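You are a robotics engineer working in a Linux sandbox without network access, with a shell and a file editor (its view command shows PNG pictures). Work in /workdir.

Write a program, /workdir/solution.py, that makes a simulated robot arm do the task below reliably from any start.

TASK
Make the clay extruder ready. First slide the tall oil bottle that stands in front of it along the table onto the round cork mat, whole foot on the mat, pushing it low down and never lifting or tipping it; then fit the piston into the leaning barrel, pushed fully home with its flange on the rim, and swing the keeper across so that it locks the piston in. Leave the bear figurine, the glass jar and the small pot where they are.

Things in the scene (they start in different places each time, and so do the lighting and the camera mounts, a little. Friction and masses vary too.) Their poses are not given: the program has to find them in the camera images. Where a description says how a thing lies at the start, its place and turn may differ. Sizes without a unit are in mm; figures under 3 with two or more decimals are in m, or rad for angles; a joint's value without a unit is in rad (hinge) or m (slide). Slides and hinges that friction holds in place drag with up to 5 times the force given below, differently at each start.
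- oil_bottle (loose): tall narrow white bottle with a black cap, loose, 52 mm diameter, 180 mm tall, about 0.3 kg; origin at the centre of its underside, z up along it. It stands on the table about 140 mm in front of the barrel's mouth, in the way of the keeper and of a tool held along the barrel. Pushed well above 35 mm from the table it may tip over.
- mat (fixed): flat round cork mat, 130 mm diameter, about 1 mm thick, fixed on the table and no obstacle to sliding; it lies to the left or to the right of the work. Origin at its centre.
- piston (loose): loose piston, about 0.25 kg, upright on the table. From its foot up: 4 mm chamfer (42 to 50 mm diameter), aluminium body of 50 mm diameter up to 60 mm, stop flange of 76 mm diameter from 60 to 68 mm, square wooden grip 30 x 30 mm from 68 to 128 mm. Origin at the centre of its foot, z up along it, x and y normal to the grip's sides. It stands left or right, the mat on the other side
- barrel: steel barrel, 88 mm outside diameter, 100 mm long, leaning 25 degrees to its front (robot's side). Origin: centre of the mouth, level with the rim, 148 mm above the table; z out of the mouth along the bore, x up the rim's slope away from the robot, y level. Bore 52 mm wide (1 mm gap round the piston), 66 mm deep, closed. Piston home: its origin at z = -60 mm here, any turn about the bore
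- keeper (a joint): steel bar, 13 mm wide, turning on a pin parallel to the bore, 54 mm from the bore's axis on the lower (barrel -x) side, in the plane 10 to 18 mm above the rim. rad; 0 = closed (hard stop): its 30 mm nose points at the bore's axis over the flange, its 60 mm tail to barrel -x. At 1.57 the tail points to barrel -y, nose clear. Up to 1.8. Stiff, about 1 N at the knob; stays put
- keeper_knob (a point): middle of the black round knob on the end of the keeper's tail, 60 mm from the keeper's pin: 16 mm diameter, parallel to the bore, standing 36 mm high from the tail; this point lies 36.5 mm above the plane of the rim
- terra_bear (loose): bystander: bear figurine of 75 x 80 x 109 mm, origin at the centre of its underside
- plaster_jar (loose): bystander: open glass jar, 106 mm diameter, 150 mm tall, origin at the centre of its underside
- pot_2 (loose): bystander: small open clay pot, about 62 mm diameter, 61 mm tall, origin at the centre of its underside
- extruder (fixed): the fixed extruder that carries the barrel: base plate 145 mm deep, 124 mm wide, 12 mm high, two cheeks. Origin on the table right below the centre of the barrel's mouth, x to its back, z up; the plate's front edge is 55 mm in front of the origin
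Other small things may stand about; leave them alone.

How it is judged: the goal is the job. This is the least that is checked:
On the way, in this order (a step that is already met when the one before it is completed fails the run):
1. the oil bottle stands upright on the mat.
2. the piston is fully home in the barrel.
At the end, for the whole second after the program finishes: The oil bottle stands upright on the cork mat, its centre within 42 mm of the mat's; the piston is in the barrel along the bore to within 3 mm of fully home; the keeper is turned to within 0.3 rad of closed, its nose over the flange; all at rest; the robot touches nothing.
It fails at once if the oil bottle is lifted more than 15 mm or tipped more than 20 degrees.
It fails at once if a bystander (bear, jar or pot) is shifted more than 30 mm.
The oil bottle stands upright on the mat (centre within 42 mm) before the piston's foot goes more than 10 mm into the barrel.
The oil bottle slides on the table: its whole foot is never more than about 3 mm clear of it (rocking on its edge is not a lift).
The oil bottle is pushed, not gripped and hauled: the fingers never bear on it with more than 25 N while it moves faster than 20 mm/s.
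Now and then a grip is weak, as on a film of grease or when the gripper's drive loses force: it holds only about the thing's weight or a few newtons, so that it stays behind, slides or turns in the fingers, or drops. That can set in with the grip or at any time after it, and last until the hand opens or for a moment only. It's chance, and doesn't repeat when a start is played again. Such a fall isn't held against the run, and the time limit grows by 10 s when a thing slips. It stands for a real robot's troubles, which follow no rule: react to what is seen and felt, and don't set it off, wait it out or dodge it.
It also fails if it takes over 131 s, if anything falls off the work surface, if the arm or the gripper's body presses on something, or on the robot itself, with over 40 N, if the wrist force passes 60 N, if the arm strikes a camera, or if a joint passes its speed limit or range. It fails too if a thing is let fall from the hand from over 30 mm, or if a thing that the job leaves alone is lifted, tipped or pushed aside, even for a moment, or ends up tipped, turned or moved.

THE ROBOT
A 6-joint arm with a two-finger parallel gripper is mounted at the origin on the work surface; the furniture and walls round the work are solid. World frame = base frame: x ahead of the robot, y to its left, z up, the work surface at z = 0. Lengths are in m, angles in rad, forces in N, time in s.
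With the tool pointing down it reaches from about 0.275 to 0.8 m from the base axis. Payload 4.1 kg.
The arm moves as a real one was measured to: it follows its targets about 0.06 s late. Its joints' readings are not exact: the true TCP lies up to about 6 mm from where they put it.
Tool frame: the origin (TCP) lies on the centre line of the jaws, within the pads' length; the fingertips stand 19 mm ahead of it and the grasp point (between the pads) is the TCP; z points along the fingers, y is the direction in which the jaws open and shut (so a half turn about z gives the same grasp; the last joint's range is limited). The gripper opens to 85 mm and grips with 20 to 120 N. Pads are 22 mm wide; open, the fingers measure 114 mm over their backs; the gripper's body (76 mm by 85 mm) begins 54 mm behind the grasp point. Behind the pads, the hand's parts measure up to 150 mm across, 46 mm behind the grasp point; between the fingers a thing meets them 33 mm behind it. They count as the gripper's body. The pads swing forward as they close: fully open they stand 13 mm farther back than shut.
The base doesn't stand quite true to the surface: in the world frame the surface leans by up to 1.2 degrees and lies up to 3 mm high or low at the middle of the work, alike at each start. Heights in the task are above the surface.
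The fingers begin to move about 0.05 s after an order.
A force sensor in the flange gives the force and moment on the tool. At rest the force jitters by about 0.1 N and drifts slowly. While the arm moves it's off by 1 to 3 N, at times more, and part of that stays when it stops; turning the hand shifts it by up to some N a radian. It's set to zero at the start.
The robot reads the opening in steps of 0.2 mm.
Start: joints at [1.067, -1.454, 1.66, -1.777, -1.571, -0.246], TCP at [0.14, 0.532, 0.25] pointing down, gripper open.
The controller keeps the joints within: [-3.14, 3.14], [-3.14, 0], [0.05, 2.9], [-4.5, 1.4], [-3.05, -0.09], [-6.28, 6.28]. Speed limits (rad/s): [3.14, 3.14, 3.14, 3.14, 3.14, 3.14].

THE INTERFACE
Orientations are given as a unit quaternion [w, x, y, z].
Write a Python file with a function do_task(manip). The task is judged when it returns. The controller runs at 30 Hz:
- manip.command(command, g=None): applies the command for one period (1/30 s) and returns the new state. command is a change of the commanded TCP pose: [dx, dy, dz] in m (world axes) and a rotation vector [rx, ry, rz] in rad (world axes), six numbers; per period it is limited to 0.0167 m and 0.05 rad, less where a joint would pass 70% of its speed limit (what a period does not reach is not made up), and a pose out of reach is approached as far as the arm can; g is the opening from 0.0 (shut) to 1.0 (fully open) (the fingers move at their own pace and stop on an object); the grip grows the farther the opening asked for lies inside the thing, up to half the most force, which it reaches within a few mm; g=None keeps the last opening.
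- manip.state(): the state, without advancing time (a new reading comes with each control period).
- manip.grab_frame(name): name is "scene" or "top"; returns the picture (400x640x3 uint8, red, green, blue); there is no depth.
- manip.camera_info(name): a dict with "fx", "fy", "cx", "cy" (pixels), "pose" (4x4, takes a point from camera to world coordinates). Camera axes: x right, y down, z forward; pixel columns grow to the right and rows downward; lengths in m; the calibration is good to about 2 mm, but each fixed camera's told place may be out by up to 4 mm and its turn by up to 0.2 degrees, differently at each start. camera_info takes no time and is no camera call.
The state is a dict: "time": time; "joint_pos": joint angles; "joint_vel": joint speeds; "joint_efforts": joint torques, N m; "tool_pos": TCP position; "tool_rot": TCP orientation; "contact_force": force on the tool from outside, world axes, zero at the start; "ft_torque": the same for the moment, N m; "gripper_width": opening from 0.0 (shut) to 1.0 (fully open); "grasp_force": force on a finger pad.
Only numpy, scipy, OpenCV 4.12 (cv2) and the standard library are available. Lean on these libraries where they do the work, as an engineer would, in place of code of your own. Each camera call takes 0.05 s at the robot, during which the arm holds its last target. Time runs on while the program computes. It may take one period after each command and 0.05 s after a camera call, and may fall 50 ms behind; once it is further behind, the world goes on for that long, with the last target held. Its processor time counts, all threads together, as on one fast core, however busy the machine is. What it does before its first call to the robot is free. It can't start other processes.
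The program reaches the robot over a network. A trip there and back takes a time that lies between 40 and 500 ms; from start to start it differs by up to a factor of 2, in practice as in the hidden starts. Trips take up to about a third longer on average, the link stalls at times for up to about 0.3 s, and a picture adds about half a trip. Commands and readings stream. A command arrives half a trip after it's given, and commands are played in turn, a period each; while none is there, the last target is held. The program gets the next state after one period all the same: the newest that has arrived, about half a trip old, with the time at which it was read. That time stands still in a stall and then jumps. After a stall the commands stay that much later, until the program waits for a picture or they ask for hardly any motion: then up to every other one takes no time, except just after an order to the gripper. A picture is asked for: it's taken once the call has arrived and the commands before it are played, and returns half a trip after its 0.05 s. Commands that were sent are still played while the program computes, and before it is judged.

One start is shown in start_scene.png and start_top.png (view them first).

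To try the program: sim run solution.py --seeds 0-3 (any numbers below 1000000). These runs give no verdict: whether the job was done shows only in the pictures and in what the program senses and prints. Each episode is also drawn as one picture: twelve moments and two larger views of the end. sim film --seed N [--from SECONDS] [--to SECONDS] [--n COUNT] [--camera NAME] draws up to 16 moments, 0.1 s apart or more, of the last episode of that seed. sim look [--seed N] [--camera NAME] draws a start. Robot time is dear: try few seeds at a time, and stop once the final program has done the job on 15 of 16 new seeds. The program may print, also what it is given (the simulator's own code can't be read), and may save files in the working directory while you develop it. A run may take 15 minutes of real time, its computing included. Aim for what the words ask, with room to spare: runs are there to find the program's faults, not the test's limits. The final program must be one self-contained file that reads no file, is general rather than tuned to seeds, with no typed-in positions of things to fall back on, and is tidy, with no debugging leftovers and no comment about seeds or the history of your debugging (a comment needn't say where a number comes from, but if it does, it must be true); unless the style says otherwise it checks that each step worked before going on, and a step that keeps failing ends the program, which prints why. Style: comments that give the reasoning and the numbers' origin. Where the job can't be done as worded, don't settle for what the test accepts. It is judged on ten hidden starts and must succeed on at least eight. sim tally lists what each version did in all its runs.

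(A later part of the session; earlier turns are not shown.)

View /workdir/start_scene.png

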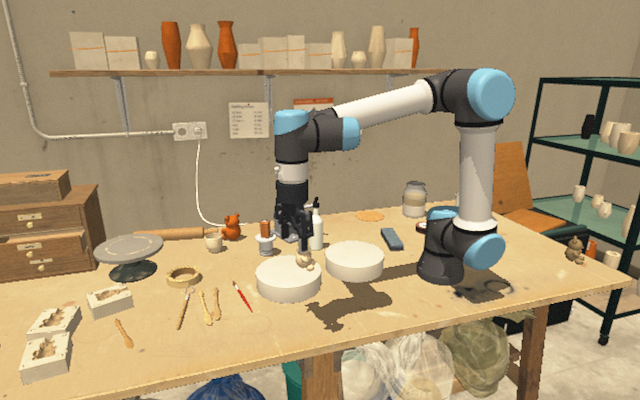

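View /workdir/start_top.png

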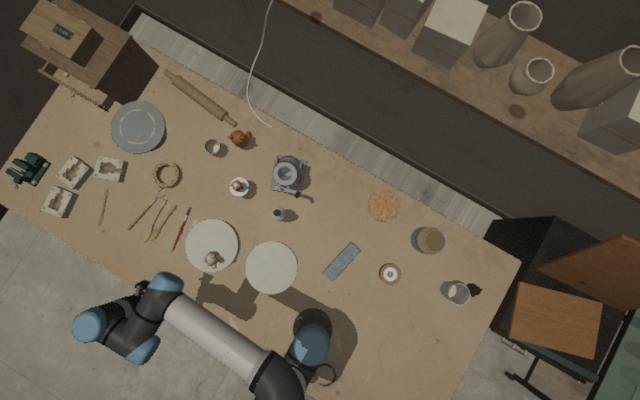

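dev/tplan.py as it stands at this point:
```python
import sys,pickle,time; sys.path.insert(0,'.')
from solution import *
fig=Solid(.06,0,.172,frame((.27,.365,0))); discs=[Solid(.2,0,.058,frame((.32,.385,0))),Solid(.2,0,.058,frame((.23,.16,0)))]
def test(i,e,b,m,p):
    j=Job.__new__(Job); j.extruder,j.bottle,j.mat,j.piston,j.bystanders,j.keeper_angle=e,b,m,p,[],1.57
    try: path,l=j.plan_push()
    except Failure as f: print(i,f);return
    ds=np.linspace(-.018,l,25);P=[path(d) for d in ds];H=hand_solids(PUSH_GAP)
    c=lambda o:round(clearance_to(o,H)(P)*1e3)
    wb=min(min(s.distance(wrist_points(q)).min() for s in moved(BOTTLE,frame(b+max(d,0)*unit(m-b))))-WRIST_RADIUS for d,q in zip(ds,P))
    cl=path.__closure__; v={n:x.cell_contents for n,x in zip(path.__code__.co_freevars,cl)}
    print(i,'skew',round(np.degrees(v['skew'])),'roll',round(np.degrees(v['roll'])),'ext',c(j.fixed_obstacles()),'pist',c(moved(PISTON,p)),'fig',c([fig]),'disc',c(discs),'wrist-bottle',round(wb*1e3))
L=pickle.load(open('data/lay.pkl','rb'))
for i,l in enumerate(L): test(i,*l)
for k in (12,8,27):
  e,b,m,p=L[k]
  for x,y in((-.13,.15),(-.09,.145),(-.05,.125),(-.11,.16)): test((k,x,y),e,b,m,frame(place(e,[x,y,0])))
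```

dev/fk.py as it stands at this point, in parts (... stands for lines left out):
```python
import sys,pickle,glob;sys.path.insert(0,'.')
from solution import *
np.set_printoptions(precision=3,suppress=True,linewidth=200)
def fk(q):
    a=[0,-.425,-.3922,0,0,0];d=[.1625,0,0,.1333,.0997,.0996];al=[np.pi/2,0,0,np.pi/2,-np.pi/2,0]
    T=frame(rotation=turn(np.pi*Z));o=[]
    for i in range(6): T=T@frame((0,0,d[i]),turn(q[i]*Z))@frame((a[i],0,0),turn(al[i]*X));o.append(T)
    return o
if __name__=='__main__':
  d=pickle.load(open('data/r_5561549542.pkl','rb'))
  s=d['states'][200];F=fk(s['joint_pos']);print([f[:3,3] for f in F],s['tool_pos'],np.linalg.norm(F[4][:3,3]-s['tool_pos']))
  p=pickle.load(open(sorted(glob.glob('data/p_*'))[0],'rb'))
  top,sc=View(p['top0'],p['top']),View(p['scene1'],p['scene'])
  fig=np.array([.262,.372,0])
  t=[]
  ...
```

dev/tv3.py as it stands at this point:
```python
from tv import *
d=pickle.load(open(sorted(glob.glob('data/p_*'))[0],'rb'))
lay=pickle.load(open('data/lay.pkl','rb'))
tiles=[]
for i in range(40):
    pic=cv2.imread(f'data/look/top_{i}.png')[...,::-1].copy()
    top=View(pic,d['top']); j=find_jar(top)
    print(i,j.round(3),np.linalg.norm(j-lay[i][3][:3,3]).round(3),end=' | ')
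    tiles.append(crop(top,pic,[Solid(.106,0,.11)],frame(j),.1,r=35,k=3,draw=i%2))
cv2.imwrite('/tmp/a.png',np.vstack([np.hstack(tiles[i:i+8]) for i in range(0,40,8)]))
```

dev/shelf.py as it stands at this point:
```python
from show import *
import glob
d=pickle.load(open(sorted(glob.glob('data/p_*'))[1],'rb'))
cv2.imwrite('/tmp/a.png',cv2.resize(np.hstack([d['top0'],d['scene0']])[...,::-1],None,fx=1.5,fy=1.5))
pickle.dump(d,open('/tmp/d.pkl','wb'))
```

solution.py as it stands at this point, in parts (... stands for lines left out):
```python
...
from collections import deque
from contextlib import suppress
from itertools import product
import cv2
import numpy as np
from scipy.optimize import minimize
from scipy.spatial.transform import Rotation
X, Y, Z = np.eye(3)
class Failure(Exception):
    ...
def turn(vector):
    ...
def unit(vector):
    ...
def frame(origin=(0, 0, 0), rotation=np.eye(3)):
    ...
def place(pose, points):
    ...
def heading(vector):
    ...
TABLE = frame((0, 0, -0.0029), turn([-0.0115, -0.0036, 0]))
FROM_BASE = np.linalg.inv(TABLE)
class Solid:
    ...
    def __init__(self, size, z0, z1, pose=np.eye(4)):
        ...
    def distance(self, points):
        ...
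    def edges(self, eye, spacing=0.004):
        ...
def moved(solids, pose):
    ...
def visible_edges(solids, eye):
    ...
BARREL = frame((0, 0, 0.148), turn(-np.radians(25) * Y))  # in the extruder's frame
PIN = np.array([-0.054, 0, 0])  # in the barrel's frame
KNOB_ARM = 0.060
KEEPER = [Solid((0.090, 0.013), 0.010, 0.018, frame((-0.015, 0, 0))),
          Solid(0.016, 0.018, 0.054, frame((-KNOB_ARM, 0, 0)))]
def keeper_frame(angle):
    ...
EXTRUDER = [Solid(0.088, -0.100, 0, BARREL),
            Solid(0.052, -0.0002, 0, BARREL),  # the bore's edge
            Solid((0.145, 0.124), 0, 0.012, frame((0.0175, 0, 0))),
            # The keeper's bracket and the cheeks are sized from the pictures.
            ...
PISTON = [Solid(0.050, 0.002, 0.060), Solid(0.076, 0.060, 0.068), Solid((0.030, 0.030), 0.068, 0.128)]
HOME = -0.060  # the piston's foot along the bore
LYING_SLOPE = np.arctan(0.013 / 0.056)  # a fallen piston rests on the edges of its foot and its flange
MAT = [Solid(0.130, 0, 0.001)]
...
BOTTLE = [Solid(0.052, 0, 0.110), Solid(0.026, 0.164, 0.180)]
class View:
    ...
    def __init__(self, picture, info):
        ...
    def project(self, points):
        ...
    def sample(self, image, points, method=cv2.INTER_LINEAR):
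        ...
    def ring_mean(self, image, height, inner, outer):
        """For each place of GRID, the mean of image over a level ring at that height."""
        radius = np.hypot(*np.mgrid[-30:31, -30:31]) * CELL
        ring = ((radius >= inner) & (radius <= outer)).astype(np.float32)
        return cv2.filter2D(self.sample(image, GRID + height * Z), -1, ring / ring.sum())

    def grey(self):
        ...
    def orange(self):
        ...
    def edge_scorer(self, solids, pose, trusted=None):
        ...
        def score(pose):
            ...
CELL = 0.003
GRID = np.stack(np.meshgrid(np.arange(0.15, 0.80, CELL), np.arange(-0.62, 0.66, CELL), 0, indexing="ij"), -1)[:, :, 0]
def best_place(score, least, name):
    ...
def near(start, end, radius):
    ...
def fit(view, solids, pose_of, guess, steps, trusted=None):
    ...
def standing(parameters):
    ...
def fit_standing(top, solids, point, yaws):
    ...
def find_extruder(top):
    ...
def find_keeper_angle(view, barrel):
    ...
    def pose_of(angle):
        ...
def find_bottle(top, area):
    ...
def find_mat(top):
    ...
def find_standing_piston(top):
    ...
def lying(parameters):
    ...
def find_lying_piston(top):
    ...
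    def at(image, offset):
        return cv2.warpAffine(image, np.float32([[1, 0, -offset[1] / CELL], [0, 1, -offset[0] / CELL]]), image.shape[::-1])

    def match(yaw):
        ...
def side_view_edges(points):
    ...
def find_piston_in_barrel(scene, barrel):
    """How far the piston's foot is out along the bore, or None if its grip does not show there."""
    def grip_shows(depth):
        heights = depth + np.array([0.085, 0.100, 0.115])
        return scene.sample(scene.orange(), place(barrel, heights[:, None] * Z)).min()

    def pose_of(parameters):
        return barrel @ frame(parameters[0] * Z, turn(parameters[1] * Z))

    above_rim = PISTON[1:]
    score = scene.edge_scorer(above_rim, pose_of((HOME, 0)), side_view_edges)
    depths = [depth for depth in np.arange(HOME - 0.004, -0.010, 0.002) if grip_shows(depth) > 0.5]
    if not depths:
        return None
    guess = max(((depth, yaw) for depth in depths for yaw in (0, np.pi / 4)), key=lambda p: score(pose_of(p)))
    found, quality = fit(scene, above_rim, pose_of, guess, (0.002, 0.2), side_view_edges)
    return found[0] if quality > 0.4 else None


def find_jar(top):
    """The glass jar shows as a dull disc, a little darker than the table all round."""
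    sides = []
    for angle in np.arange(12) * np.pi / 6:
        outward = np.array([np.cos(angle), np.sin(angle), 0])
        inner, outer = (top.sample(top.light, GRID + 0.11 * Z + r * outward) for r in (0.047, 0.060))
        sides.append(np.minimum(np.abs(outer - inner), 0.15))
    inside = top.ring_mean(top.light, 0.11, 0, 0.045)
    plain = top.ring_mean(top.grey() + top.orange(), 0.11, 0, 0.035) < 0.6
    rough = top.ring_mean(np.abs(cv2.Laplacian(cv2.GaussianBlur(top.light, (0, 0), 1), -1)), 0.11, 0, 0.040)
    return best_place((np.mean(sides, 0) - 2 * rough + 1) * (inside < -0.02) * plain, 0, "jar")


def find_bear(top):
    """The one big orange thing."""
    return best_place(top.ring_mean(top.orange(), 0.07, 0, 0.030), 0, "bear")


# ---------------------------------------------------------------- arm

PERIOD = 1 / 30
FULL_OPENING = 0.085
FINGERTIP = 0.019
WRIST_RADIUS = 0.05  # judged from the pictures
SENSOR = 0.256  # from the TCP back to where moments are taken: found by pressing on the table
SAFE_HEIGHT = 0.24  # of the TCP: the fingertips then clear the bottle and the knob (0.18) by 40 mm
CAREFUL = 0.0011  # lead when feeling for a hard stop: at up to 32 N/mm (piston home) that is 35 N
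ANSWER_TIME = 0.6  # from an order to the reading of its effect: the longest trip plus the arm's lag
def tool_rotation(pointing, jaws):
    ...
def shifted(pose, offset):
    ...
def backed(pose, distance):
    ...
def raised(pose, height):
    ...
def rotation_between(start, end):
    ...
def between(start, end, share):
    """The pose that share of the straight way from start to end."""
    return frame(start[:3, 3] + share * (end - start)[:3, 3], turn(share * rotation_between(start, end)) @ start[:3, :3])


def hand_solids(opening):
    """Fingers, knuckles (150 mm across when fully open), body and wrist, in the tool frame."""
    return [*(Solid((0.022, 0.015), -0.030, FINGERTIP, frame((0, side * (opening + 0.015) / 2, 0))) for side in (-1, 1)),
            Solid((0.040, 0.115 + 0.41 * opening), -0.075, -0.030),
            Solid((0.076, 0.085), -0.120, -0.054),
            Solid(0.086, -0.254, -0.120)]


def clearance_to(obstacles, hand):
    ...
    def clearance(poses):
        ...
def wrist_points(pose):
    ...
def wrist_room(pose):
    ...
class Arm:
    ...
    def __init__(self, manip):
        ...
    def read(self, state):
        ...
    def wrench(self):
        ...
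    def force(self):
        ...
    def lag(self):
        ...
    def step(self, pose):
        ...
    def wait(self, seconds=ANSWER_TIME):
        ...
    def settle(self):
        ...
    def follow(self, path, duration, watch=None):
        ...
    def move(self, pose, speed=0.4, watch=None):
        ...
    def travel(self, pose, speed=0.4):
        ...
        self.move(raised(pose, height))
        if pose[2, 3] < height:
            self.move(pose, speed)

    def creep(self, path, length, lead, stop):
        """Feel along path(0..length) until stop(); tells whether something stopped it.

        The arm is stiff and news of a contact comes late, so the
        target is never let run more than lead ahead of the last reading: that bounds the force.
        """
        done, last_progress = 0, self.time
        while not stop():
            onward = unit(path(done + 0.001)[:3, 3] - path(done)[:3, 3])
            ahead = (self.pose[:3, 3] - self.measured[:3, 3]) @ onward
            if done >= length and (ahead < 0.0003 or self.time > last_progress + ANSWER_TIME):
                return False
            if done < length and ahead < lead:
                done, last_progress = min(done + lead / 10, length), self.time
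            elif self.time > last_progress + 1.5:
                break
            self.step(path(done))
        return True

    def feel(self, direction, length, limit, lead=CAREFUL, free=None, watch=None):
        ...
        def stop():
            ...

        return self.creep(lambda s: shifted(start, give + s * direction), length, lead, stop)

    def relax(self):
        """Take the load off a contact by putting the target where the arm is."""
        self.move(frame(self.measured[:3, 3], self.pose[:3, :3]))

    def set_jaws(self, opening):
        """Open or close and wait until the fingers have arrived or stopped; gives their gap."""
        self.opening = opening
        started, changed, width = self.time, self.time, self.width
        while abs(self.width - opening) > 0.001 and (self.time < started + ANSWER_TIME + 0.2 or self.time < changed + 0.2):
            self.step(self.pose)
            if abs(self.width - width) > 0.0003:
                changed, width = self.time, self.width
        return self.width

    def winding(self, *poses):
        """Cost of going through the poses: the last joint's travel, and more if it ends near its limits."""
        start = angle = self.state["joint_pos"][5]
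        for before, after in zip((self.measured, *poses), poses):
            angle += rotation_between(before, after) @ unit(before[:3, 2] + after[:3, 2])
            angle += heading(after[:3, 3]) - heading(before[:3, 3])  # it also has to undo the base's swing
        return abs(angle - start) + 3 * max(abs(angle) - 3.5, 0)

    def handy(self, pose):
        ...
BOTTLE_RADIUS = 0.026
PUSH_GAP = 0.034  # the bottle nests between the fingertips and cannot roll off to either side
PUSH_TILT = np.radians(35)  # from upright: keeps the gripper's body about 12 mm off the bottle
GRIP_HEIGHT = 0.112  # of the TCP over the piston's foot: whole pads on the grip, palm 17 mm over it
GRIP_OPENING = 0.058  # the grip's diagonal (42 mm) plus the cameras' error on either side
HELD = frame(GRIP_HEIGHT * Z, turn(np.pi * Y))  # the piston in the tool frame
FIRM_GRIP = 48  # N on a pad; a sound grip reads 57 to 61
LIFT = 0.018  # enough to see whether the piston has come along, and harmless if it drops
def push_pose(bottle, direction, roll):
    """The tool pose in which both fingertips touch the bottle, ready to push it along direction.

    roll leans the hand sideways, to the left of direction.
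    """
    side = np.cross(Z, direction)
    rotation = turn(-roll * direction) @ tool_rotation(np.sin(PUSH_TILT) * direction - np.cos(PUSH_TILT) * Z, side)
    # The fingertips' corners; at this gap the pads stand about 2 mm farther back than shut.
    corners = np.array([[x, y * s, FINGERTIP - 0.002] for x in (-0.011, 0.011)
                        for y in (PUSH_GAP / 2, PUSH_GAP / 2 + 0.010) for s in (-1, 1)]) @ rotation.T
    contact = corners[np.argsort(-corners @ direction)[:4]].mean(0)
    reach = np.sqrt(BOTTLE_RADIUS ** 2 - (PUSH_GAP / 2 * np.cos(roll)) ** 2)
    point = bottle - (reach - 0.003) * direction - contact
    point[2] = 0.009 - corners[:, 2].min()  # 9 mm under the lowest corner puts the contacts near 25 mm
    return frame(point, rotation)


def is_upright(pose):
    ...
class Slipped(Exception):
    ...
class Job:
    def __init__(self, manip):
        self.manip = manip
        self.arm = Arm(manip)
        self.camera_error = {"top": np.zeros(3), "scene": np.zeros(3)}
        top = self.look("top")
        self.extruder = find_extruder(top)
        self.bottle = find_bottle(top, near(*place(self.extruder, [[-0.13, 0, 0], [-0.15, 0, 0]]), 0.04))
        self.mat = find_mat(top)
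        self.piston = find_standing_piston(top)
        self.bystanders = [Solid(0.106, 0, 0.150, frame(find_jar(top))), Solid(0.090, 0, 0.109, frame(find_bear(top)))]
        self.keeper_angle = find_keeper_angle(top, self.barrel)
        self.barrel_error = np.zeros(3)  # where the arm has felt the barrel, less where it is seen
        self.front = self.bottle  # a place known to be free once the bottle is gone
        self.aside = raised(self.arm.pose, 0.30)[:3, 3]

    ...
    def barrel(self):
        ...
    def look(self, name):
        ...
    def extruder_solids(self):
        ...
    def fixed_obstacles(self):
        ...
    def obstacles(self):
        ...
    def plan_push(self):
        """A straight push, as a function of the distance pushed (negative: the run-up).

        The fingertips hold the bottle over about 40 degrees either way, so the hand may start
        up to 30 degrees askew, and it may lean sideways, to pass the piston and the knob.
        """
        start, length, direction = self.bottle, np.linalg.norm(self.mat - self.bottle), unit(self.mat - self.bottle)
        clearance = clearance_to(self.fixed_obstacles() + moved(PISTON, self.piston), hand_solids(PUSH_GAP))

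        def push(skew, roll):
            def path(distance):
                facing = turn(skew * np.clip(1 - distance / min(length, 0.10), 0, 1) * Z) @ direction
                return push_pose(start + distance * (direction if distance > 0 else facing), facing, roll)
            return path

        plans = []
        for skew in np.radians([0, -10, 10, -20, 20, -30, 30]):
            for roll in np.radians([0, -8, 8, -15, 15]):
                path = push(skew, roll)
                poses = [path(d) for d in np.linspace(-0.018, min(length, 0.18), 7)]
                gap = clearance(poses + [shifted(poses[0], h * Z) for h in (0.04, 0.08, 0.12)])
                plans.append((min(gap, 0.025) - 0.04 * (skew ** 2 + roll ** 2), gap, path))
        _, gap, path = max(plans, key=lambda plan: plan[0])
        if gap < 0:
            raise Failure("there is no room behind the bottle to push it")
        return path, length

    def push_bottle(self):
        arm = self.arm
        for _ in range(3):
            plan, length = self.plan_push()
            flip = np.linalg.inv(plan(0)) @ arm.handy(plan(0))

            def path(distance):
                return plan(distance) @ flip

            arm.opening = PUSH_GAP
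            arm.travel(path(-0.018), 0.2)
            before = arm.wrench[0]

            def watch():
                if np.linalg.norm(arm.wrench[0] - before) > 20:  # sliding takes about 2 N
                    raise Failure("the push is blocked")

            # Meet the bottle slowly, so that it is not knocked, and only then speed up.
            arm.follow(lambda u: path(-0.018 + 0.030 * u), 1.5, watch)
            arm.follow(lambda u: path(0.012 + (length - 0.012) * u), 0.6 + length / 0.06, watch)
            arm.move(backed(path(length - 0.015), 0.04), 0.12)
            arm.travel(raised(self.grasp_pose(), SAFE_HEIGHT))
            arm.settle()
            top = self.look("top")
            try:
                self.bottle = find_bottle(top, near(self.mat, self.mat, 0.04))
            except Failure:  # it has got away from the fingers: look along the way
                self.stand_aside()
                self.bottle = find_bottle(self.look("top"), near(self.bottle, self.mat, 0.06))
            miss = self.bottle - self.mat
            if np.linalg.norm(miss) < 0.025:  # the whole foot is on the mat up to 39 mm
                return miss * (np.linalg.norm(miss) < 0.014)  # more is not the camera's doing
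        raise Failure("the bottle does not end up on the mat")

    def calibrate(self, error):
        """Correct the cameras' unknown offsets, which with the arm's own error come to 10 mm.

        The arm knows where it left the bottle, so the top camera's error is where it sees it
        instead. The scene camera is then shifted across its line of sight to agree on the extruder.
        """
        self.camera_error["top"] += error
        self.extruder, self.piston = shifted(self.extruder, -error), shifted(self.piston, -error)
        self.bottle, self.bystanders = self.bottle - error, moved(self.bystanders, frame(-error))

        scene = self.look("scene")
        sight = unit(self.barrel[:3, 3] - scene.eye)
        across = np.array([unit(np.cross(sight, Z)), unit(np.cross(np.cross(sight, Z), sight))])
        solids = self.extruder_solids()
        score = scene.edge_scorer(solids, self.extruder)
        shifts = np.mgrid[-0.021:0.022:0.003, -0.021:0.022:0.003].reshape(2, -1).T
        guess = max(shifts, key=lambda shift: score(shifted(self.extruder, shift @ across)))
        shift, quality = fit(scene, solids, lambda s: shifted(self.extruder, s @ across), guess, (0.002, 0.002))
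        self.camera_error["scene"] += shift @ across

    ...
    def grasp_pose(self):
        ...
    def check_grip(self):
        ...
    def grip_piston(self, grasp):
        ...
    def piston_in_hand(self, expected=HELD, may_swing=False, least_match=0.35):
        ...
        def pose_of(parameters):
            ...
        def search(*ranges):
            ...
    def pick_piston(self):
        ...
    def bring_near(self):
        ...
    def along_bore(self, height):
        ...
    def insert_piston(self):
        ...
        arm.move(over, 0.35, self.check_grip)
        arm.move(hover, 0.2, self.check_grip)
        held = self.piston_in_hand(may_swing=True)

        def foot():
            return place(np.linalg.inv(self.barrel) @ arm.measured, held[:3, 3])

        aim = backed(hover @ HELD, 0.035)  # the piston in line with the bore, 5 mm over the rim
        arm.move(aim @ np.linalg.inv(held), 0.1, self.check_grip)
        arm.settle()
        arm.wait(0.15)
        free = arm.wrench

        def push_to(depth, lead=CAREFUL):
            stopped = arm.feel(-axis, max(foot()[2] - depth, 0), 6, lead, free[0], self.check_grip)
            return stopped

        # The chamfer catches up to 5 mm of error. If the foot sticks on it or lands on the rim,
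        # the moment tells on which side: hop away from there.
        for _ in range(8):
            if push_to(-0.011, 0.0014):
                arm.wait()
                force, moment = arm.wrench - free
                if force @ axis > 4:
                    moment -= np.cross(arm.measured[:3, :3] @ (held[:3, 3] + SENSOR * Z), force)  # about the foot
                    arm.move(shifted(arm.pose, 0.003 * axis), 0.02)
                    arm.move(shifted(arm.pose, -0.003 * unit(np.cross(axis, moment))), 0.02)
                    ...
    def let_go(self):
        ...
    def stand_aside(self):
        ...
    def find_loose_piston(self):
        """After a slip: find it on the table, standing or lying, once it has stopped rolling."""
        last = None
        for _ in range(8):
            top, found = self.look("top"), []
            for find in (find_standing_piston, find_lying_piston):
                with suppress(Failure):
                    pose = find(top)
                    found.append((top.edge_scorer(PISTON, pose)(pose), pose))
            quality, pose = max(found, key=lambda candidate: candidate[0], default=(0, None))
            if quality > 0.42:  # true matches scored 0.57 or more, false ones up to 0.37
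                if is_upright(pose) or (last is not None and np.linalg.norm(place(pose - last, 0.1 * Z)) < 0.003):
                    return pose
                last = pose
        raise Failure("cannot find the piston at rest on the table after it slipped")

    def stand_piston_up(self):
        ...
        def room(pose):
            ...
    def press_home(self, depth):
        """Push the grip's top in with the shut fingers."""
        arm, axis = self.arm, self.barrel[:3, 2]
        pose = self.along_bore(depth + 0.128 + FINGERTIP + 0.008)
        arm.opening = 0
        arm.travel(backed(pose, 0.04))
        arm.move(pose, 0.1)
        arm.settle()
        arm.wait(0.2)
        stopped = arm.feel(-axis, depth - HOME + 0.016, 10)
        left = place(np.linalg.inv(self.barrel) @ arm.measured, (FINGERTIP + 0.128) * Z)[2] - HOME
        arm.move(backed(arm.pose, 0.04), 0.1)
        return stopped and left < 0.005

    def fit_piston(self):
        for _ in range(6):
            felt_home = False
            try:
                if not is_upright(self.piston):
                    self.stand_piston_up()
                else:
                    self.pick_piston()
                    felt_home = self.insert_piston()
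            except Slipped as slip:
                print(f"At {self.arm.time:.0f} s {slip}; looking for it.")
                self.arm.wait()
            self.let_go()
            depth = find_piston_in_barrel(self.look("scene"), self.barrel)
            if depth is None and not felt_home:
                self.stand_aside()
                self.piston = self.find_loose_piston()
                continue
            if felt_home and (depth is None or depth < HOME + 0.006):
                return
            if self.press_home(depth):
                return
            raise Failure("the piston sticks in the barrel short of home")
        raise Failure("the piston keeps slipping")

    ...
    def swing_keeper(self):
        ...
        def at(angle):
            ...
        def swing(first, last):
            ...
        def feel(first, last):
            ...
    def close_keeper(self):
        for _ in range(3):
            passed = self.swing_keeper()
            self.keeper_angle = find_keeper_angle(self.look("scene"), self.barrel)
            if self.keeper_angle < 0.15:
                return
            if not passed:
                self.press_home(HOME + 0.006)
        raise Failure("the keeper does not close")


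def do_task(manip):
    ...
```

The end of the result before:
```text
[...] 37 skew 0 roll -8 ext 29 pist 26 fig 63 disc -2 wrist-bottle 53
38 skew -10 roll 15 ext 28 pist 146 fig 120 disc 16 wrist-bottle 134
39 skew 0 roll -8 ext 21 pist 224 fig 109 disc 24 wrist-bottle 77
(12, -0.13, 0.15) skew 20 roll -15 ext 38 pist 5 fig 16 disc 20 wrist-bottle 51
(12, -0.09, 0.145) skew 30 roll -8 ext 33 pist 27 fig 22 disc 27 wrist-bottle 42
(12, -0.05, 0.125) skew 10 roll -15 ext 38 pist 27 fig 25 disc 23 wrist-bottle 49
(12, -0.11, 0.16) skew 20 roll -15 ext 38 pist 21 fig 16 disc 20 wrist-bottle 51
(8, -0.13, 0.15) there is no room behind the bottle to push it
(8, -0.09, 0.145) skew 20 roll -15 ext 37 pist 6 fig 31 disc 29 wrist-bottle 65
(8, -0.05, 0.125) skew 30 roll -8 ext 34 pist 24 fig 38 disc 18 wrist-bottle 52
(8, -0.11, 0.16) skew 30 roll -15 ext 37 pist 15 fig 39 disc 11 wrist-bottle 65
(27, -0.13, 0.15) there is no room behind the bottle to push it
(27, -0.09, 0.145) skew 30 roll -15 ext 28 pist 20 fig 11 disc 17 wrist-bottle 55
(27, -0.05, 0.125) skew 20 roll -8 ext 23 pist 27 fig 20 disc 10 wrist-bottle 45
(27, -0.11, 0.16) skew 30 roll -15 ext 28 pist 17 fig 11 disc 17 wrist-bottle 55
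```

```bash
cd /workdir; python3 - <<'E'
s=open('solution.py').read()
def rep(a,b):
    global s
    assert s.count(a)==1,(s.count(a),a)
    s=s.replace(a,b)
rep('''        radius = np.hypot(*np.mgrid[-30:31, -30:31]) * CELL
''','''        cells = int(outer / CELL) + 1
        radius = np.hypot(*np.mgrid[-cells:cells + 1, -cells:cells + 1]) * CELL
''')
a=s.index("def find_jar");b=s.index("# ---------------------------------------------------------------- arm")
s=s[:a]+'''def find_jar(top, area):
    """The glass jar shows as a smooth, dull disc with an edge all round."""
    sides = []
    for angle in np.arange(12) * np.pi / 6:
        inner, outer = (top.sample(top.light, GRID + 0.11 * Z + r * turn(angle * Z)[:, 0]) for r in (0.047, 0.060))
        sides.append(np.minimum(np.abs(outer - inner), 0.15))
    dull = top.ring_mean(top.light, 0.11, 0, 0.045) < -0.02
    plain = top.ring_mean(top.grey() + top.orange(), 0.11, 0, 0.035) < 0.6
    rough = top.ring_mean(np.abs(cv2.Laplacian(cv2.GaussianBlur(top.light, (0, 0), 1), -1)), 0.11, 0, 0.040)
    point = best_place((1 + np.mean(sides, 0) - 2 * rough) * dull * plain * area, 0, "jar")
    return Solid(0.106, 0, 0.150, frame(point))


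def find_bear(top):
    """The one big orange thing."""
    return Solid(0.090, 0, 0.109, frame(best_place(top.ring_mean(top.orange(), 0.07, 0, 0.030), 0, "bear")))


def find_plaster_discs(top):
    """The pale plaster discs by the pushing lane, and the figurine on one of them (sizes from the pictures)."""
    height, solids = 0.058, []
    pale = top.grey() * (top.light > -0.4)
    score = np.minimum(top.ring_mean(pale, height, 0, 0.075), top.ring_mean(pale, height, 0.075, 0.095))
    score -= top.ring_mean(pale, height, 0.103, 0.120)
    not_plaster = top.ring_mean(1 - pale, 0.11, 0, 0.022)
    while score.max() > 0.4 and len(solids) < 6:
        centre = best_place(score, 0, "disc")
        score[near(centre, centre, 0.18)] = 0
        solids.append(Solid(0.200, 0, height, frame(centre)))
        on_top = not_plaster * near(centre, centre, 0.070)
        if on_top.max() > 0.6:
            solids.append(Solid(0.065, height, 0.172, frame(best_place(on_top, 0, "figurine"))))
    return solids


'''+s[b:]
rep("        self.bystanders = [Solid(0.106, 0, 0.150, frame(find_jar(top))), Solid(0.090, 0, 0.109, frame(find_bear(top)))]\n",'''        # The jar cannot stand among the things of the job, where their shadows could be taken for it.
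        busy = np.any([near(self.bottle, end, 0.11) for end in (self.mat, self.piston[:3, 3], self.barrel[:3, 3])], 0)
        self.bystanders = [find_jar(top, ~busy), find_bear(top), *find_plaster_discs(top)]
''')
rep("np.linspace(-0.018, min(length, 0.18), 7)]","-0.018 + np.linspace(0, 1, 11) ** 1.5 * (length + 0.018)]")
rep('''    return [*(Solid((0.022, 0.015), -0.030, FINGERTIP, frame((0, side * (opening + 0.015) / 2, 0))) for side in (-1, 1)),
            Solid((0.040, 0.115 + 0.41 * opening), -0.075, -0.030),''','''    return [*(Solid((0.022, 0.015), -0.020, FINGERTIP, frame(side * (opening + 0.015) / 2 * Y)) for side in (-1, 1)),
            *(Solid((0.030, 0.030), -0.042, -0.020, frame(side * (opening + 0.030) / 2 * Y)) for side in (-1, 1)),
            Solid((0.040, 0.115 + 0.41 * opening), -0.075, -0.042),''')
rep("to pass the piston and the knob.","to pass what stands near.")
open('solution.py','w').write(s)
E
cat > dev/tplan.py <<'E'
import sys,pickle,time,glob; sys.path.insert(0,'.')
from solution import *
d=pickle.load(open(sorted(glob.glob('data/p_*'))[0],'rb')); st=pickle.load(open('data/r_5561549542.pkl','rb'))['states'][0]
class M:
    def __init__(s,p): s.p=p
    def state(s): return st
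    def camera_info(s,n): return d[n]
    def grab_frame(s,n): return s.p
tiles=[]
for i in range(int(sys.argv[1]),int(sys.argv[2])):
    pic=cv2.imread(f'data/look/top_{i}.png')[...,::-1].copy(); t=time.process_time()
    try: j=Job(M(pic)); path,l=j.plan_push()
    except Failure as f: print(i,'FAIL',f);continue
    t=time.process_time()-t
    P=[path(x) for x in np.linspace(-.018,l,30)];H=hand_solids(PUSH_GAP)
    c=lambda o:round(clearance_to(o,H)(P)*1e3)
    v={n:x.cell_contents for n,x in zip(path.__code__.co_freevars,path.__closure__)}
    g=round(1e3*clearance_to(j.fixed_obstacles(),hand_solids(GRIP_OPENING))([j.grasp_pose()]))
    print(i,'%.1fs'%t,'skew',round(np.degrees(v['skew'])),'roll',round(np.degrees(v['roll'])),'ext',c(moved(j.extruder_solids(),j.extruder)),'pist',c(moved(PISTON,j.piston)),'by',[c([b]) for b in j.bystanders[2:]],'grasp',g,'k %.2f'%j.keeper_angle)
    top=View(pic,d['top']); im=pic[...,::-1].copy()
    for s in j.fixed_obstacles()+moved(PISTON,j.piston)+moved(BOTTLE,frame(j.bottle))+moved(MAT,frame(j.mat)):
        for u in top.project(s.edges(top.eye,.012)[0]).astype(int): im[np.clip(u[1],0,399),u[0]]=(0,255,0)
    tiles.append(im[110:310,160:470])
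cv2.imwrite('/tmp/a.png',np.vstack([np.hstack(tiles[i:i+5]) for i in range(0,len(tiles)//5*5,5)]))
E
python3 dev/tplan.py 0 40
```

View /tmp/a.png

```text
0 0.9s skew 0 roll -8 ext 23 pist 137 by [149, 112, 59] grasp 87 k 1.75
1 0.9s skew 0 roll 0 ext 24 pist 163 by [118, 106, 68] grasp 115 k 1.59
2 0.9s skew -10 roll 0 ext 23 pist 104 by [27, 112, 293, 38] grasp 149 k 1.69
3 0.9s skew 0 roll -8 ext 33 pist 26 by [48, 55, 65] grasp 36 k 1.62
4 0.9s skew -10 roll 8 ext 29 pist 44 by [59, 120, 78] grasp 78 k 1.63
5 0.9s skew -10 roll 0 ext 24 pist 28 by [17, 114, 50, 289] grasp 82 k 1.60
6 0.9s skew -10 roll -8 ext 13 pist 135 by [96, 88, 448, 19] grasp 73 k 1.52
7 0.9s skew -10 roll 0 ext 30 pist 213 by [70, 151, 81] grasp 86 k 1.58
8 0.9s skew 30 roll -15 ext 36 pist 26 by [66, 33, 27, 397] grasp 47 k 1.67
9 0.9s skew 10 roll -8 ext 28 pist 65 by [82, 66, 36, 422] grasp 78 k 1.71
10 0.9s skew -10 roll -8 ext 23 pist 94 by [23, 58, 22] grasp 65 k 1.56
11 0.9s skew -10 roll -8 ext 17 pist 72 by [457, 126, 105, 29] grasp 99 k 1.55
12 0.9s skew 20 roll -15 ext 39 pist 22 by [23, 21, 63, 360] grasp 79 k 1.66
13 0.9s skew -10 roll 0 ext 30 pist 285 by [62, 129, 56] grasp 406 k 1.49
14 0.9s skew 10 roll -8 ext 28 pist 84 by [67, 58] grasp 44 k 1.62
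15 0.9s skew -10 roll 0 ext 23 pist 183 by [40, 117, 67, 282] grasp 27 k 1.63
16 1.0s skew -20 roll 0 ext 21 pist 79 by [36, 136, 112, 290] grasp 225 k 1.72
17 1.0s skew -20 roll -8 ext 27 pist 138 by [78, 86, 29, 405] grasp 84 k 1.60
18 0.9s skew 0 roll -8 ext 13 pist 92 by [28, 30, 13] grasp 51 k 1.70
19 1.0s skew -10 roll 8 ext 32 pist 112 by [22, 103, 35, 280] grasp 233 k 1.62
20 0.9s skew 0 roll 8 ext 26 pist 94 by [51, 129, 93] grasp 148 k 1.64
21 0.9s skew -10 roll 8 ext 29 pist 86 by [61, 132, 92, 269] grasp 165 k 1.70
22 0.9s skew 0 roll -8 ext 27 pist 127 by [167, 130, 49, 504] grasp 80 k 1.76
23 0.9s skew 0 roll -8 ext 23 pist 87 by [41, 64, 68] grasp 87 k 1.73
24 1.0s skew -10 roll 0 ext 16 pist 19 by [46, 65, 13, 389] grasp 68 k 1.67
25 1.0s skew 0 roll 8 ext 33 pist 31 by [27, 128, 68, 312] grasp 75 k 1.69
26 1.0s skew 10 roll -8 ext 27 pist 37 by [79, 67, 98, 340] grasp 61 k 1.75
27 1.0s skew 0 roll -8 ext 21 pist 11 by [359, 13, 49, 33] grasp 58 k 1.49
28 0.9s skew -10 roll 8 ext 38 pist 52 by [44, 127, 88] grasp 161 k 1.64
29 0.9s skew 0 roll -8 ext 32 pist 142 by [45, 54, 44, 381] grasp 77 k 1.71
30 0.9s skew -10 roll -8 ext 20 pist 68 by [84, 79, 20] grasp 61 k 1.73
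31 0.9s skew 0 roll -8 ext 25 pist 102 by [116, 98, 110, 358] grasp 74 k 1.69
32 0.9s skew -10 roll 8 ext 28 pist 196 by [59, 132, 79] grasp 62 k 1.57
33 0.9s skew -20 roll 8 ext 34 pist 166 by [37, 131, 95] grasp 175 k 1.58
34 1.0s skew 10 roll 0 ext 15 pist 162 by [28, 100, 20, 269] grasp 122 k 1.49
35 1.0s skew 10 roll -15 ext 34 pist 183 by [124, 87, 61, 443] grasp 72 k 1.77
36 0.9s skew 0 roll 8 ext 21 pist 176 by [30, 118, 50, 320] grasp 121 k 1.66
37 1.0s skew -10 roll -15 ext 33 pist 24 by [72, 56, 24, 431] grasp 63 k 1.53
38 1.0s skew 0 roll 15 ext 26 pist 135 by [39, 115, 81, 295] grasp 46 k 1.63
39 0.9s skew -10 roll -8 ext 22 pist 199 by [115, 92, 29, 450] grasp 95 k 1.71
```

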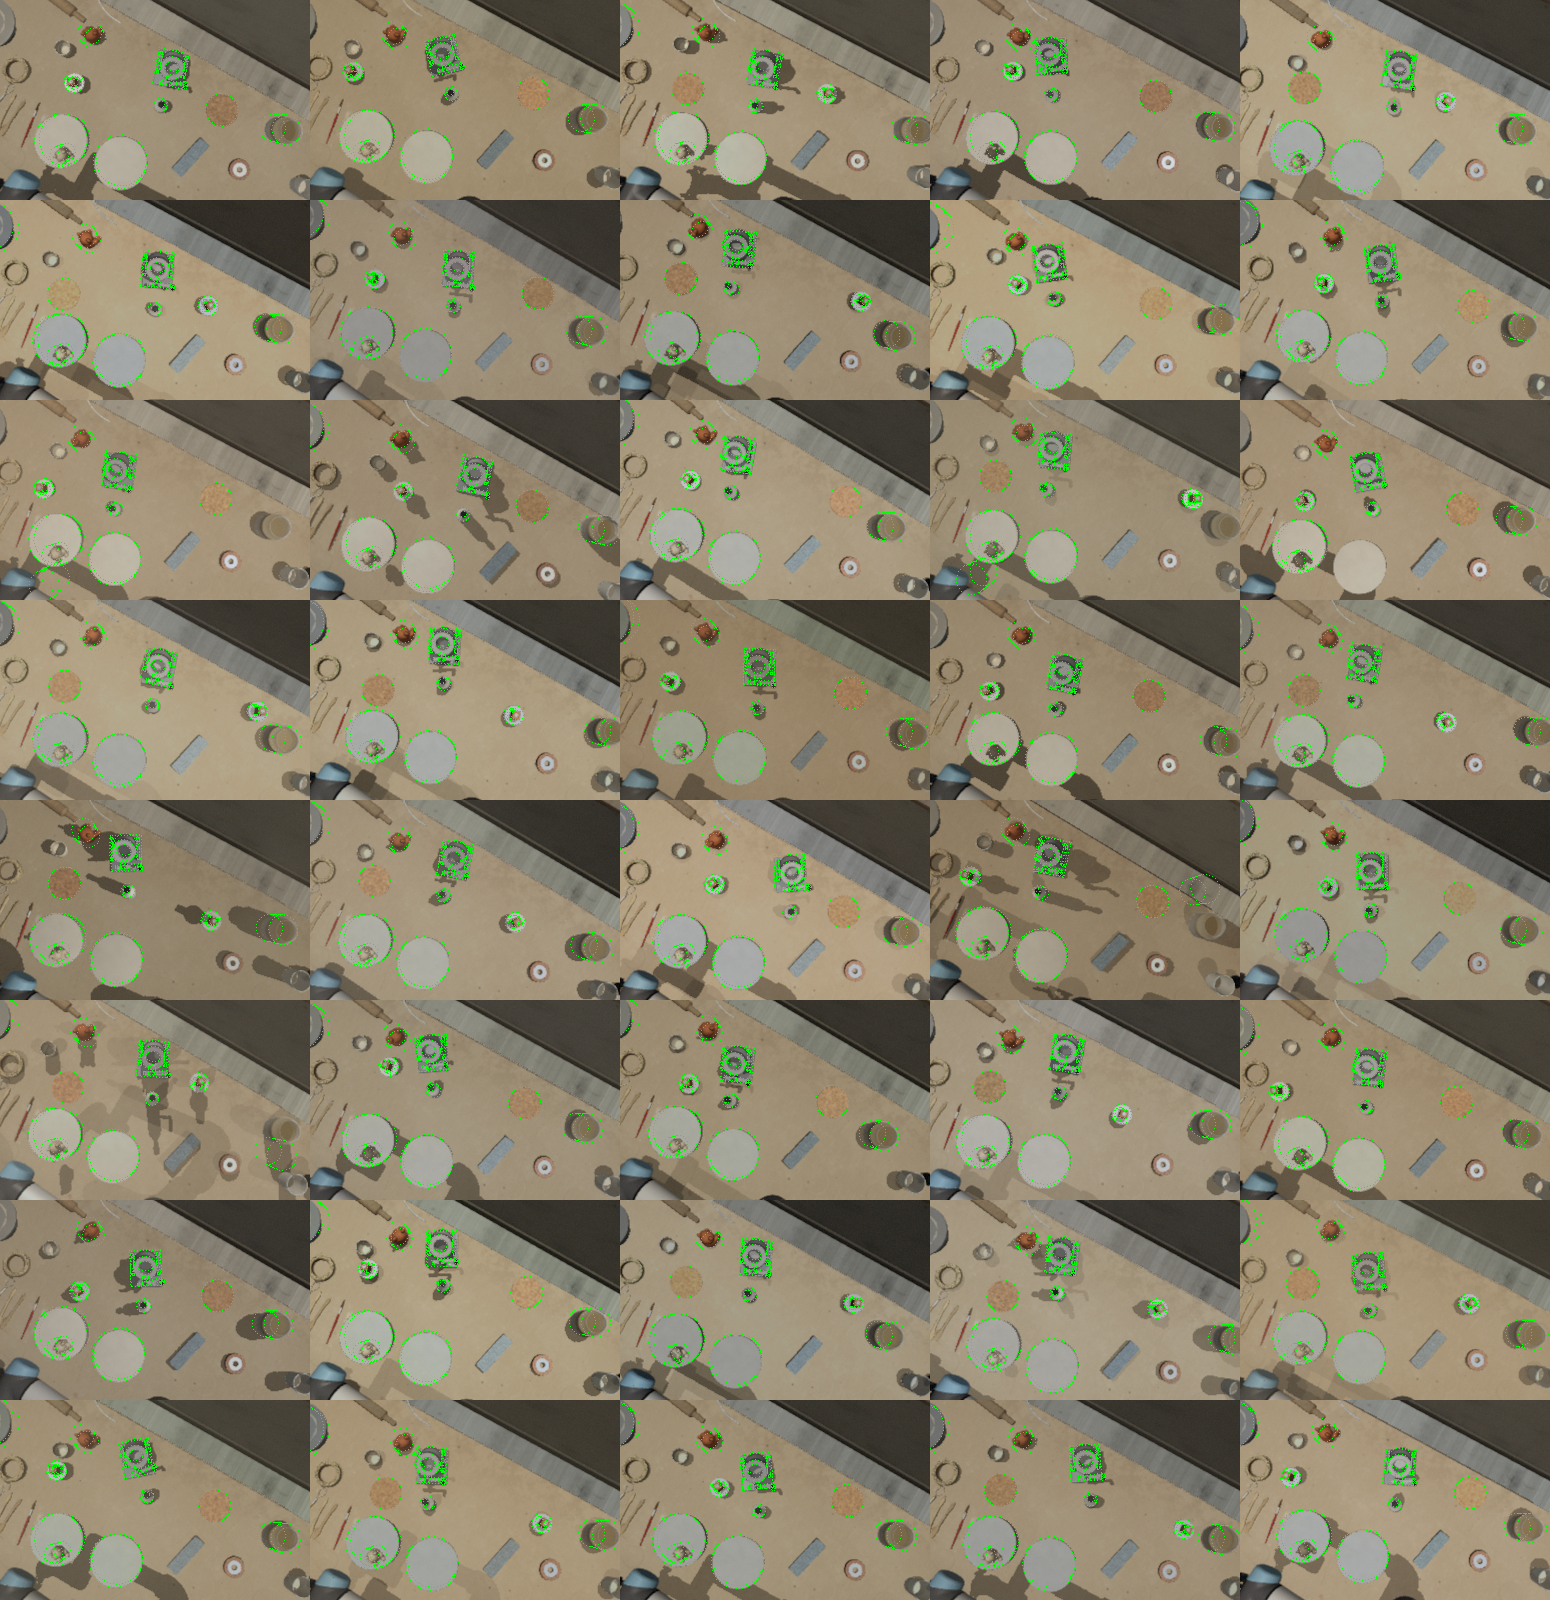

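```bash
cd /workdir; python3 - <<'E'
s=open('solution.py').read()
def rep(a,b):
    global s
    assert s.count(a)==1,(s.count(a),a)
    s=s.replace(a,b)
rep("score.max() > 0.4 and","score.max() > 0.25 and")
rep('''    found, quality = fit(scene, above_rim, pose_of, guess, (0.002, 0.2), side_view_edges)
    return found[0] if quality > 0.4 else None''','''    return fit(scene, above_rim, pose_of, guess, (0.002, 0.2), side_view_edges)[0][0]''')
rep('''        return cv2.warpAffine(image, np.float32([[1, 0, -offset[1] / CELL], [0, 1, -offset[0] / CELL]]), image.shape[::-1])''','''        """For each place of GRID, the image's value at that offset from it."""
        return cv2.warpAffine(image, np.c_[np.eye(2), -offset[1::-1] / CELL], image.shape[::-1])''')
rep('''    return frame(start[:3, 3] + share * (end - start)[:3, 3], turn(share * rotation_between(start, end)) @ start[:3, :3])''','''    rotation = turn(share * rotation_between(start, end)) @ start[:3, :3]
    return frame(start[:3, 3] + share * (end - start)[:3, 3], rotation)''')
rep('''        The arm is stiff and news of a contact comes late, so the
        target is never let run more than lead ahead of the last reading: that bounds the force.''','''        The arm is stiff and news of a contact comes late, so the target may run no more than
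        lead ahead of the last reading: that bounds the force, also when the link stalls.''')
a=s.index("    def set_jaws");b=s.index("    def winding")
s=s[:a]+'''    def set_jaws(self, opening):
        """Open or close, and wait until the fingers have arrived or have stood still for 0.2 s."""
        self.opening = opening
        end, width = self.time + ANSWER_TIME + 0.2, self.width
        while abs(self.width - opening) > 0.001 and self.time < end:
            self.step(self.pose)
            if abs(self.width - width) > 0.0003:
                end, width = max(end, self.time + 0.2), self.width

'''+s[b:]
rep("shift, quality = fit(scene, solids,","shift, _ = fit(scene, solids,")
rep("backed(hover @ HELD, 0.035)  # the piston in line with the bore, 5 mm over the rim","shifted(hover @ HELD, -0.033 * axis)  # the piston in line with the bore, 7 mm over the rim")
rep('''            stopped = arm.feel(-axis, max(foot()[2] - depth, 0), 6, lead, free[0], self.check_grip)
            return stopped
''','''            return arm.feel(-axis, max(foot()[2] - depth, 0), 6, lead, free[0], self.check_grip)
''')
rep('''        for _ in range(8):
            if push_to(-0.011''','''        for _ in range(10):
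            if push_to(-0.011''')
rep('''                    found.append((top.edge_scorer(PISTON, pose)(pose), pose))''','''                    if np.linalg.norm((pose - self.extruder)[:2, 3]) > 0.06:  # else it is not on the table
                        found.append((top.edge_scorer(PISTON, pose)(pose), pose))''')
rep("    point = bottle - (reach - 0.003) * direction - contact","    point = bottle - (reach - 0.003) * direction - contact  # measured: the bottle nests about 3 mm deeper")
rep('''                return miss * (np''','''                print(f"At {arm.time:.0f} s the bottle is on the mat, {np.linalg.norm(miss) * 1000:.0f} mm off centre.")
                return miss * (np''')
rep('''    def push_bottle(self):
''','''    def push_bottle(self):
        """Push the bottle to the mat's centre; gives how far from there the top camera sees it."""
''')
rep('''            if felt_home and (depth is None or depth < HOME + 0.006):
                return
            if self.press_home(depth):
                return
            raise Failure("the piston sticks in the barrel short of home")
''','''            # The picture tells the depth to about 4 mm; the keeper's nose will prove the rest.
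            if not (felt_home and (depth is None or depth < HOME + 0.006)) and not self.press_home(depth):
                raise Failure("the piston sticks in the barrel short of home")
            print(f"At {self.arm.time:.0f} s the piston is home.")
            return
''')
rep('''            if self.keeper_angle < 0.15:
''','''            if self.keeper_angle < 0.15:
                print(f"At {self.arm.time:.0f} s the keeper is closed, at {self.keeper_angle:.2f} rad.")
''')
rep('''    def fit_piston(self):
''','''    def fit_piston(self):
        """After each try, or slip, see where the piston is and go on from there."""
''')
rep('''"""Push the grip's top in with the shut fingers."""''','''"""Push the grip's top in with the shut fingers; tells whether it stops at home."""''')
open('solution.py','w').write(s)
E
awk 'length>120{print FILENAME": "FNR}' solution.py; python3 -m pyflakes solution.py 2>&1 | head; sed -n '585,668p;945,1100p' solution.py; sim run solution.py --seeds 100-103
```

```text
        start = angle = self.state["joint_pos"][5]
        for before, after in zip((self.measured, *poses), poses):
            angle += rotation_between(before, after) @ unit(before[:3, 2] + after[:3, 2])
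            angle += heading(after[:3, 3]) - heading(before[:3, 3])  # it also has to undo the base's swing
        return abs(angle - start) + 3 * max(abs(angle) - 3.5, 0)

    def handy(self, pose):
        """Of a tool pose and its half turn, which grips alike, the one that is easier to reach."""
        return min(pose, pose @ frame(rotation=turn(np.pi * Z)), key=self.winding)


# ---------------------------------------------------------------- the job

BOTTLE_RADIUS = 0.026
PUSH_GAP = 0.034  # the bottle nests between the fingertips and cannot roll off to either side
PUSH_TILT = np.radians(35)  # from upright: keeps the gripper's body about 12 mm off the bottle
GRIP_HEIGHT = 0.112  # of the TCP over the piston's foot: whole pads on the grip, palm 17 mm over it
GRIP_OPENING = 0.058  # the grip's diagonal (42 mm) plus the cameras' error on either side
HELD = frame(GRIP_HEIGHT * Z, turn(np.pi * Y))  # the piston in the tool frame
FIRM_GRIP = 48  # N on a pad; a sound grip reads 57 to 61
LIFT = 0.018  # enough to see whether the piston has come along, and harmless if it drops


def push_pose(bottle, direction, roll):
    """The tool pose in which both fingertips touch the bottle, ready to push it along direction.

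    roll leans the hand sideways, to the left of direction.
    """
    side = np.cross(Z, direction)
    rotation = turn(-roll * direction) @ tool_rotation(np.sin(PUSH_TILT) * direction - np.cos(PUSH_TILT) * Z, side)
    # The fingertips' corners; at this gap the pads stand about 2 mm farther back than shut.
    corners = np.array([[x, y * s, FINGERTIP - 0.002] for x in (-0.011, 0.011)
                        for y in (PUSH_GAP / 2, PUSH_GAP / 2 + 0.010) for s in (-1, 1)]) @ rotation.T
    contact = corners[np.argsort(-corners @ direction)[:4]].mean(0)
    reach = np.sqrt(BOTTLE_RADIUS ** 2 - (PUSH_GAP / 2 * np.cos(roll)) ** 2)
    point = bottle - (reach - 0.003) * direction - contact  # measured: the bottle nests about 3 mm deeper
    point[2] = 0.009 - corners[:, 2].min()  # 9 mm under the lowest corner puts the contacts near 25 mm
    return frame(point, rotation)


def is_upright(pose):
    return pose[2, 2] > 0.9


class Slipped(Exception):
    """The piston is no longer held as it should be."""


class Job:
    def __init__(self, manip):
        self.manip = manip
        self.arm = Arm(manip)
        self.camera_error = {"top": np.zeros(3), "scene": np.zeros(3)}
        top = self.look("top")
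        self.extruder = find_extruder(top)
        self.bottle = find_bottle(top, near(*place(self.extruder, [[-0.13, 0, 0], [-0.15, 0, 0]]), 0.04))
        self.mat = find_mat(top)
        self.piston = find_standing_piston(top)
        # The jar cannot stand among the things of the job, where their shadows could be taken for it.
        busy = np.any([near(self.bottle, end, 0.11) for end in (self.mat, self.piston[:3, 3], self.barrel[:3, 3])], 0)
        self.bystanders = [find_jar(top, ~busy), find_bear(top), *find_plaster_discs(top)]
        self.keeper_angle = find_keeper_angle(top, self.barrel)
        self.barrel_error = np.zeros(3)  # where the arm has felt the barrel, less where it is seen
        self.front = self.bottle  # a place known to be free once the bottle is gone
        self.aside = raised(self.arm.pose, 0.30)[:3, 3]

    @property
    def barrel(self):
        return self.extruder @ BARREL

    def look(self, name):
        info = dict(self.manip.camera_info(name))
        info["pose"] = shifted(np.array(info["pose"]), -self.camera_error[name])
        picture = self.manip.grab_frame(name)
        self.arm.read(self.manip.state())
        return View(picture, info)

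    def extruder_solids(self):
        return EXTRUDER + moved(KEEPER, BARREL @ keeper_frame(self.keeper_angle))

    def fixed_obstacles(self):
        return moved(self.extruder_solids(), self.extruder) + self.bystanders

    def obstacles(self):

        def room(pose):
            return min(clearance([pose, backed(pose, 0.05)]), wrist_room(pose), 0.02)

        # The hand has to turn by 77 degrees, so it best starts leaning over the grip's end by half of that.
        hold = 0.106
        level = unit(self.piston[:3, 2] * [1, 1, 0])
        jaws = np.cross(Z, level)
        grasps = [arm.handy(frame(place(self.piston, hold * Z), tool_rotation(-Z - np.tan(lean) * level, jaws)))
                  for lean in np.radians([40, 30, 20, 10, 0])]
        grasp = max(grasps, key=lambda p: room(p) + 0.03 * p[2, 2])

        # It goes down where its body lay or where the bottle stood, with the hand leaning where there is room.
        upright = turn((LYING_SLOPE - np.pi / 2) * jaws) @ grasp[:3, :3]
        goals = [frame((*spot[:2], hold), turn(angle * Z) @ upright)
                 for spot in (place(self.piston, 0.045 * Z), self.front) for angle in np.arange(-5, 7) * np.pi / 6]
        goal = max(goals, key=lambda p: min(room(p), room(frame(p[:3, 3], tool_rotation(-Z, self.barrel[:3, 1]))))
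                   - 0.002 * arm.winding(grasp, p) - 0.01 * np.linalg.norm(p[:3, 3] - grasp[:3, 3]))
        if min(room(grasp), room(goal)) < 0.002:
            raise Failure("the piston has fallen where the hand cannot stand it up")

        # Turn it low over the table if there is room, else above everything.
        loaded = clearance_to(self.obstacles(), hand_solids(0.030) + moved(PISTON, np.linalg.inv(grasp) @ self.piston))
        height = 0.15 if loaded([raised(between(grasp, goal, u), 0.15) for u in np.linspace(0, 1, 9)]) > 0.015 else 0.31
        self.grip_piston(grasp)
        arm.move(raised(grasp, height), 0.3, self.check_grip)
        arm.move(raised(goal, height), 0.3, self.check_grip)
        arm.move(shifted(goal, 0.010 * Z), 0.25, self.check_grip)
        arm.settle()
        arm.wait(0.2)
        if not arm.feel(-Z, 0.025, 3, watch=self.check_grip):
            raise Failure("the piston does not come down on the table")
        arm.relax()

    def press_home(self, depth):
        """Push the grip's top in with the shut fingers; tells whether it stops at home."""
        arm, axis = self.arm, self.barrel[:3, 2]
        pose = self.along_bore(depth + 0.128 + FINGERTIP + 0.008)
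        arm.opening = 0
        arm.travel(backed(pose, 0.04))
        arm.move(pose, 0.1)
        arm.settle()
        arm.wait(0.2)
        stopped = arm.feel(-axis, depth - HOME + 0.016, 10)
        left = place(np.linalg.inv(self.barrel) @ arm.measured, (FINGERTIP + 0.128) * Z)[2] - HOME
        arm.move(backed(arm.pose, 0.04), 0.1)
        return stopped and left < 0.005

    def fit_piston(self):
        """After each try, or slip, see where the piston is and go on from there."""
        for _ in range(6):
            felt_home = False
            try:
                if not is_upright(self.piston):
                    self.stand_piston_up()
                else:
                    self.pick_piston()
                    felt_home = self.insert_piston()
            except Slipped as slip:
                print(f"At {self.arm.time:.0f} s {slip}; looking for it.")
                self.arm.wait()
            self.let_go()
            depth = find_piston_in_barrel(self.look("scene"), self.barrel)
            if depth is None and not felt_home:
                self.stand_aside()
                self.piston = self.find_loose_piston()
                continue
            # The picture tells the depth to about 4 mm; the keeper's nose will prove the rest.
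            if not (felt_home and (depth is None or depth < HOME + 0.006)) and not self.press_home(depth):
                raise Failure("the piston sticks in the barrel short of home")
            print(f"At {self.arm.time:.0f} s the piston is home.")
            return
        raise Failure("the piston keeps slipping")

    # ------------------------------------------------------------ keeper

    def swing_keeper(self):
        """Take the knob loosely between the pads and lead it round; tells whether the nose passed the flange."""
        arm = self.arm
        start = min(self.keeper_angle, 1.72)  # so that the closing jaws never force it against the open stop
        # The fingertips stay 10 mm over the bar (18 mm over the rim); the jaws open along the swing.
        hold = frame((-KNOB_ARM, 0, 0.028 + FINGERTIP), tool_rotation(-Z, Y))
        keeper = self.barrel @ keeper_frame(start)
        hold = np.linalg.inv(keeper) @ arm.handy(keeper @ hold)

        def at(angle):
            return shifted(self.barrel @ keeper_frame(angle) @ hold, self.barrel_error)

        def swing(first, last):
            if first > last:
                arm.follow(lambda u: at(first + u * (last - first)), 0.4 + 1.2 * (first - last))
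                arm.settle()

        def feel(first, last):
            """Sideways the arm gives (about 6 N/mm), so a lead of 3.5 mm is safe; friction takes up to 5 N."""
            before = arm.wrench[0]
            return arm.creep(lambda s: at(first - s / KNOB_ARM), max(first - last, 0) * KNOB_ARM, 0.0035,
                             lambda: (before - arm.force) @ unit(at(first - 0.1)[:3, 3] - at(first)[:3, 3]) > 8)

        arm.opening = 0.045
        arm.move(backed(at(start), 0.055), 0.25)
        arm.move(at(start), 0.1)
        arm.set_jaws(0.020)  # the knob's 16 mm and some play
        # The nose reaches the flange's edge near 0.9 rad, and would strike it if the piston were not home.
        swing(start, 1.05)
        blocked = feel(min(start, 1.05), min(start, 0.7))
        if not blocked:
            swing(min(start, 0.7), 0.15)
            feel(min(start, 0.15), -0.15)  # up to the hard stop
        arm.relax()
        arm.set_jaws(0.040)
        arm.move(backed(arm.pose, 0.09), 0.2)
        return not blocked

    def close_keeper(self):
        for _ in range(3):
            passed = self.swing_keeper()
            self.keeper_angle = find_keeper_angle(self.look("scene"), self.barrel)
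            if self.keeper_angle < 0.15:
                print(f"At {self.arm.time:.0f} s the keeper is closed, at {self.keeper_angle:.2f} rad.")
                return
            if not passed:
                self.press_home(HOME + 0.006)
        raise Failure("the keeper does not close")


def do_task(manip):
    try:
        job = Job(manip)
        job.calibrate(job.push_bottle())
        job.fit_piston()
        job.close_keeper()
    except Failure as failure:
        print("Stopped:", failure)
seed 100: ran (60.64 s, 1.33 s of it while the program computed)
  peaks (forces smoothed over 0.04 s; joint_speed as a share of its limit): {'wrist_N': 32.94, 'joint_speed': 0.42}
  printed:
    At 18 s the bottle is on the mat, 10 mm off centre.
    At 48 s the piston is home.
    At 59 s the keeper is closed, at 0.01 rad.
seed 101: ran (66.91 s, 1.27 s of it while the program computed)
  peaks (forces smoothed over 0.04 s; joint_speed as a share of its limit): {'wrist_N': 35.86, 'joint_speed': 0.52}
  printed:
    At 19 s the bottle is on the mat, 4 mm off centre.
    At 53 s the piston is home.
    At 65 s the keeper is closed, at 0.09 rad.
seed 102: ran (69.64 s, 1.24 s of it while the program computed)
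  peaks (forces smoothed over 0.04 s; joint_speed as a share of its limit): {'wrist_N': 31.63, 'joint_speed': 0.43}
  printed:
    At 15 s the bottle is on the mat, 7 mm off centre.
    At 54 s the piston is home.
    At 68 s the keeper is closed, at -0.05 rad.
seed 103: ran (70.26 s, 1.28 s of it while the program computed)
  peaks (forces smoothed over 0.04 s; joint_speed as a share of its limit): {'wrist_N': 28.59, 'joint_speed': 0.47}
  printed:
    At 19 s the bottle is on the mat, 5 mm off centre.
    At 56 s the piston is home.
    At 69 s the keeper is closed, at -0.04 rad.
seed 100 drawn, picture: /workdir/pics/film_24_100.png
seed 101 drawn, picture: /workdir/pics/film_24_101.png
seed 102 drawn, picture: /workdir/pics/film_24_102.png
seed 103 drawn, picture: /workdir/pics/film_24_103.png
4 run
```

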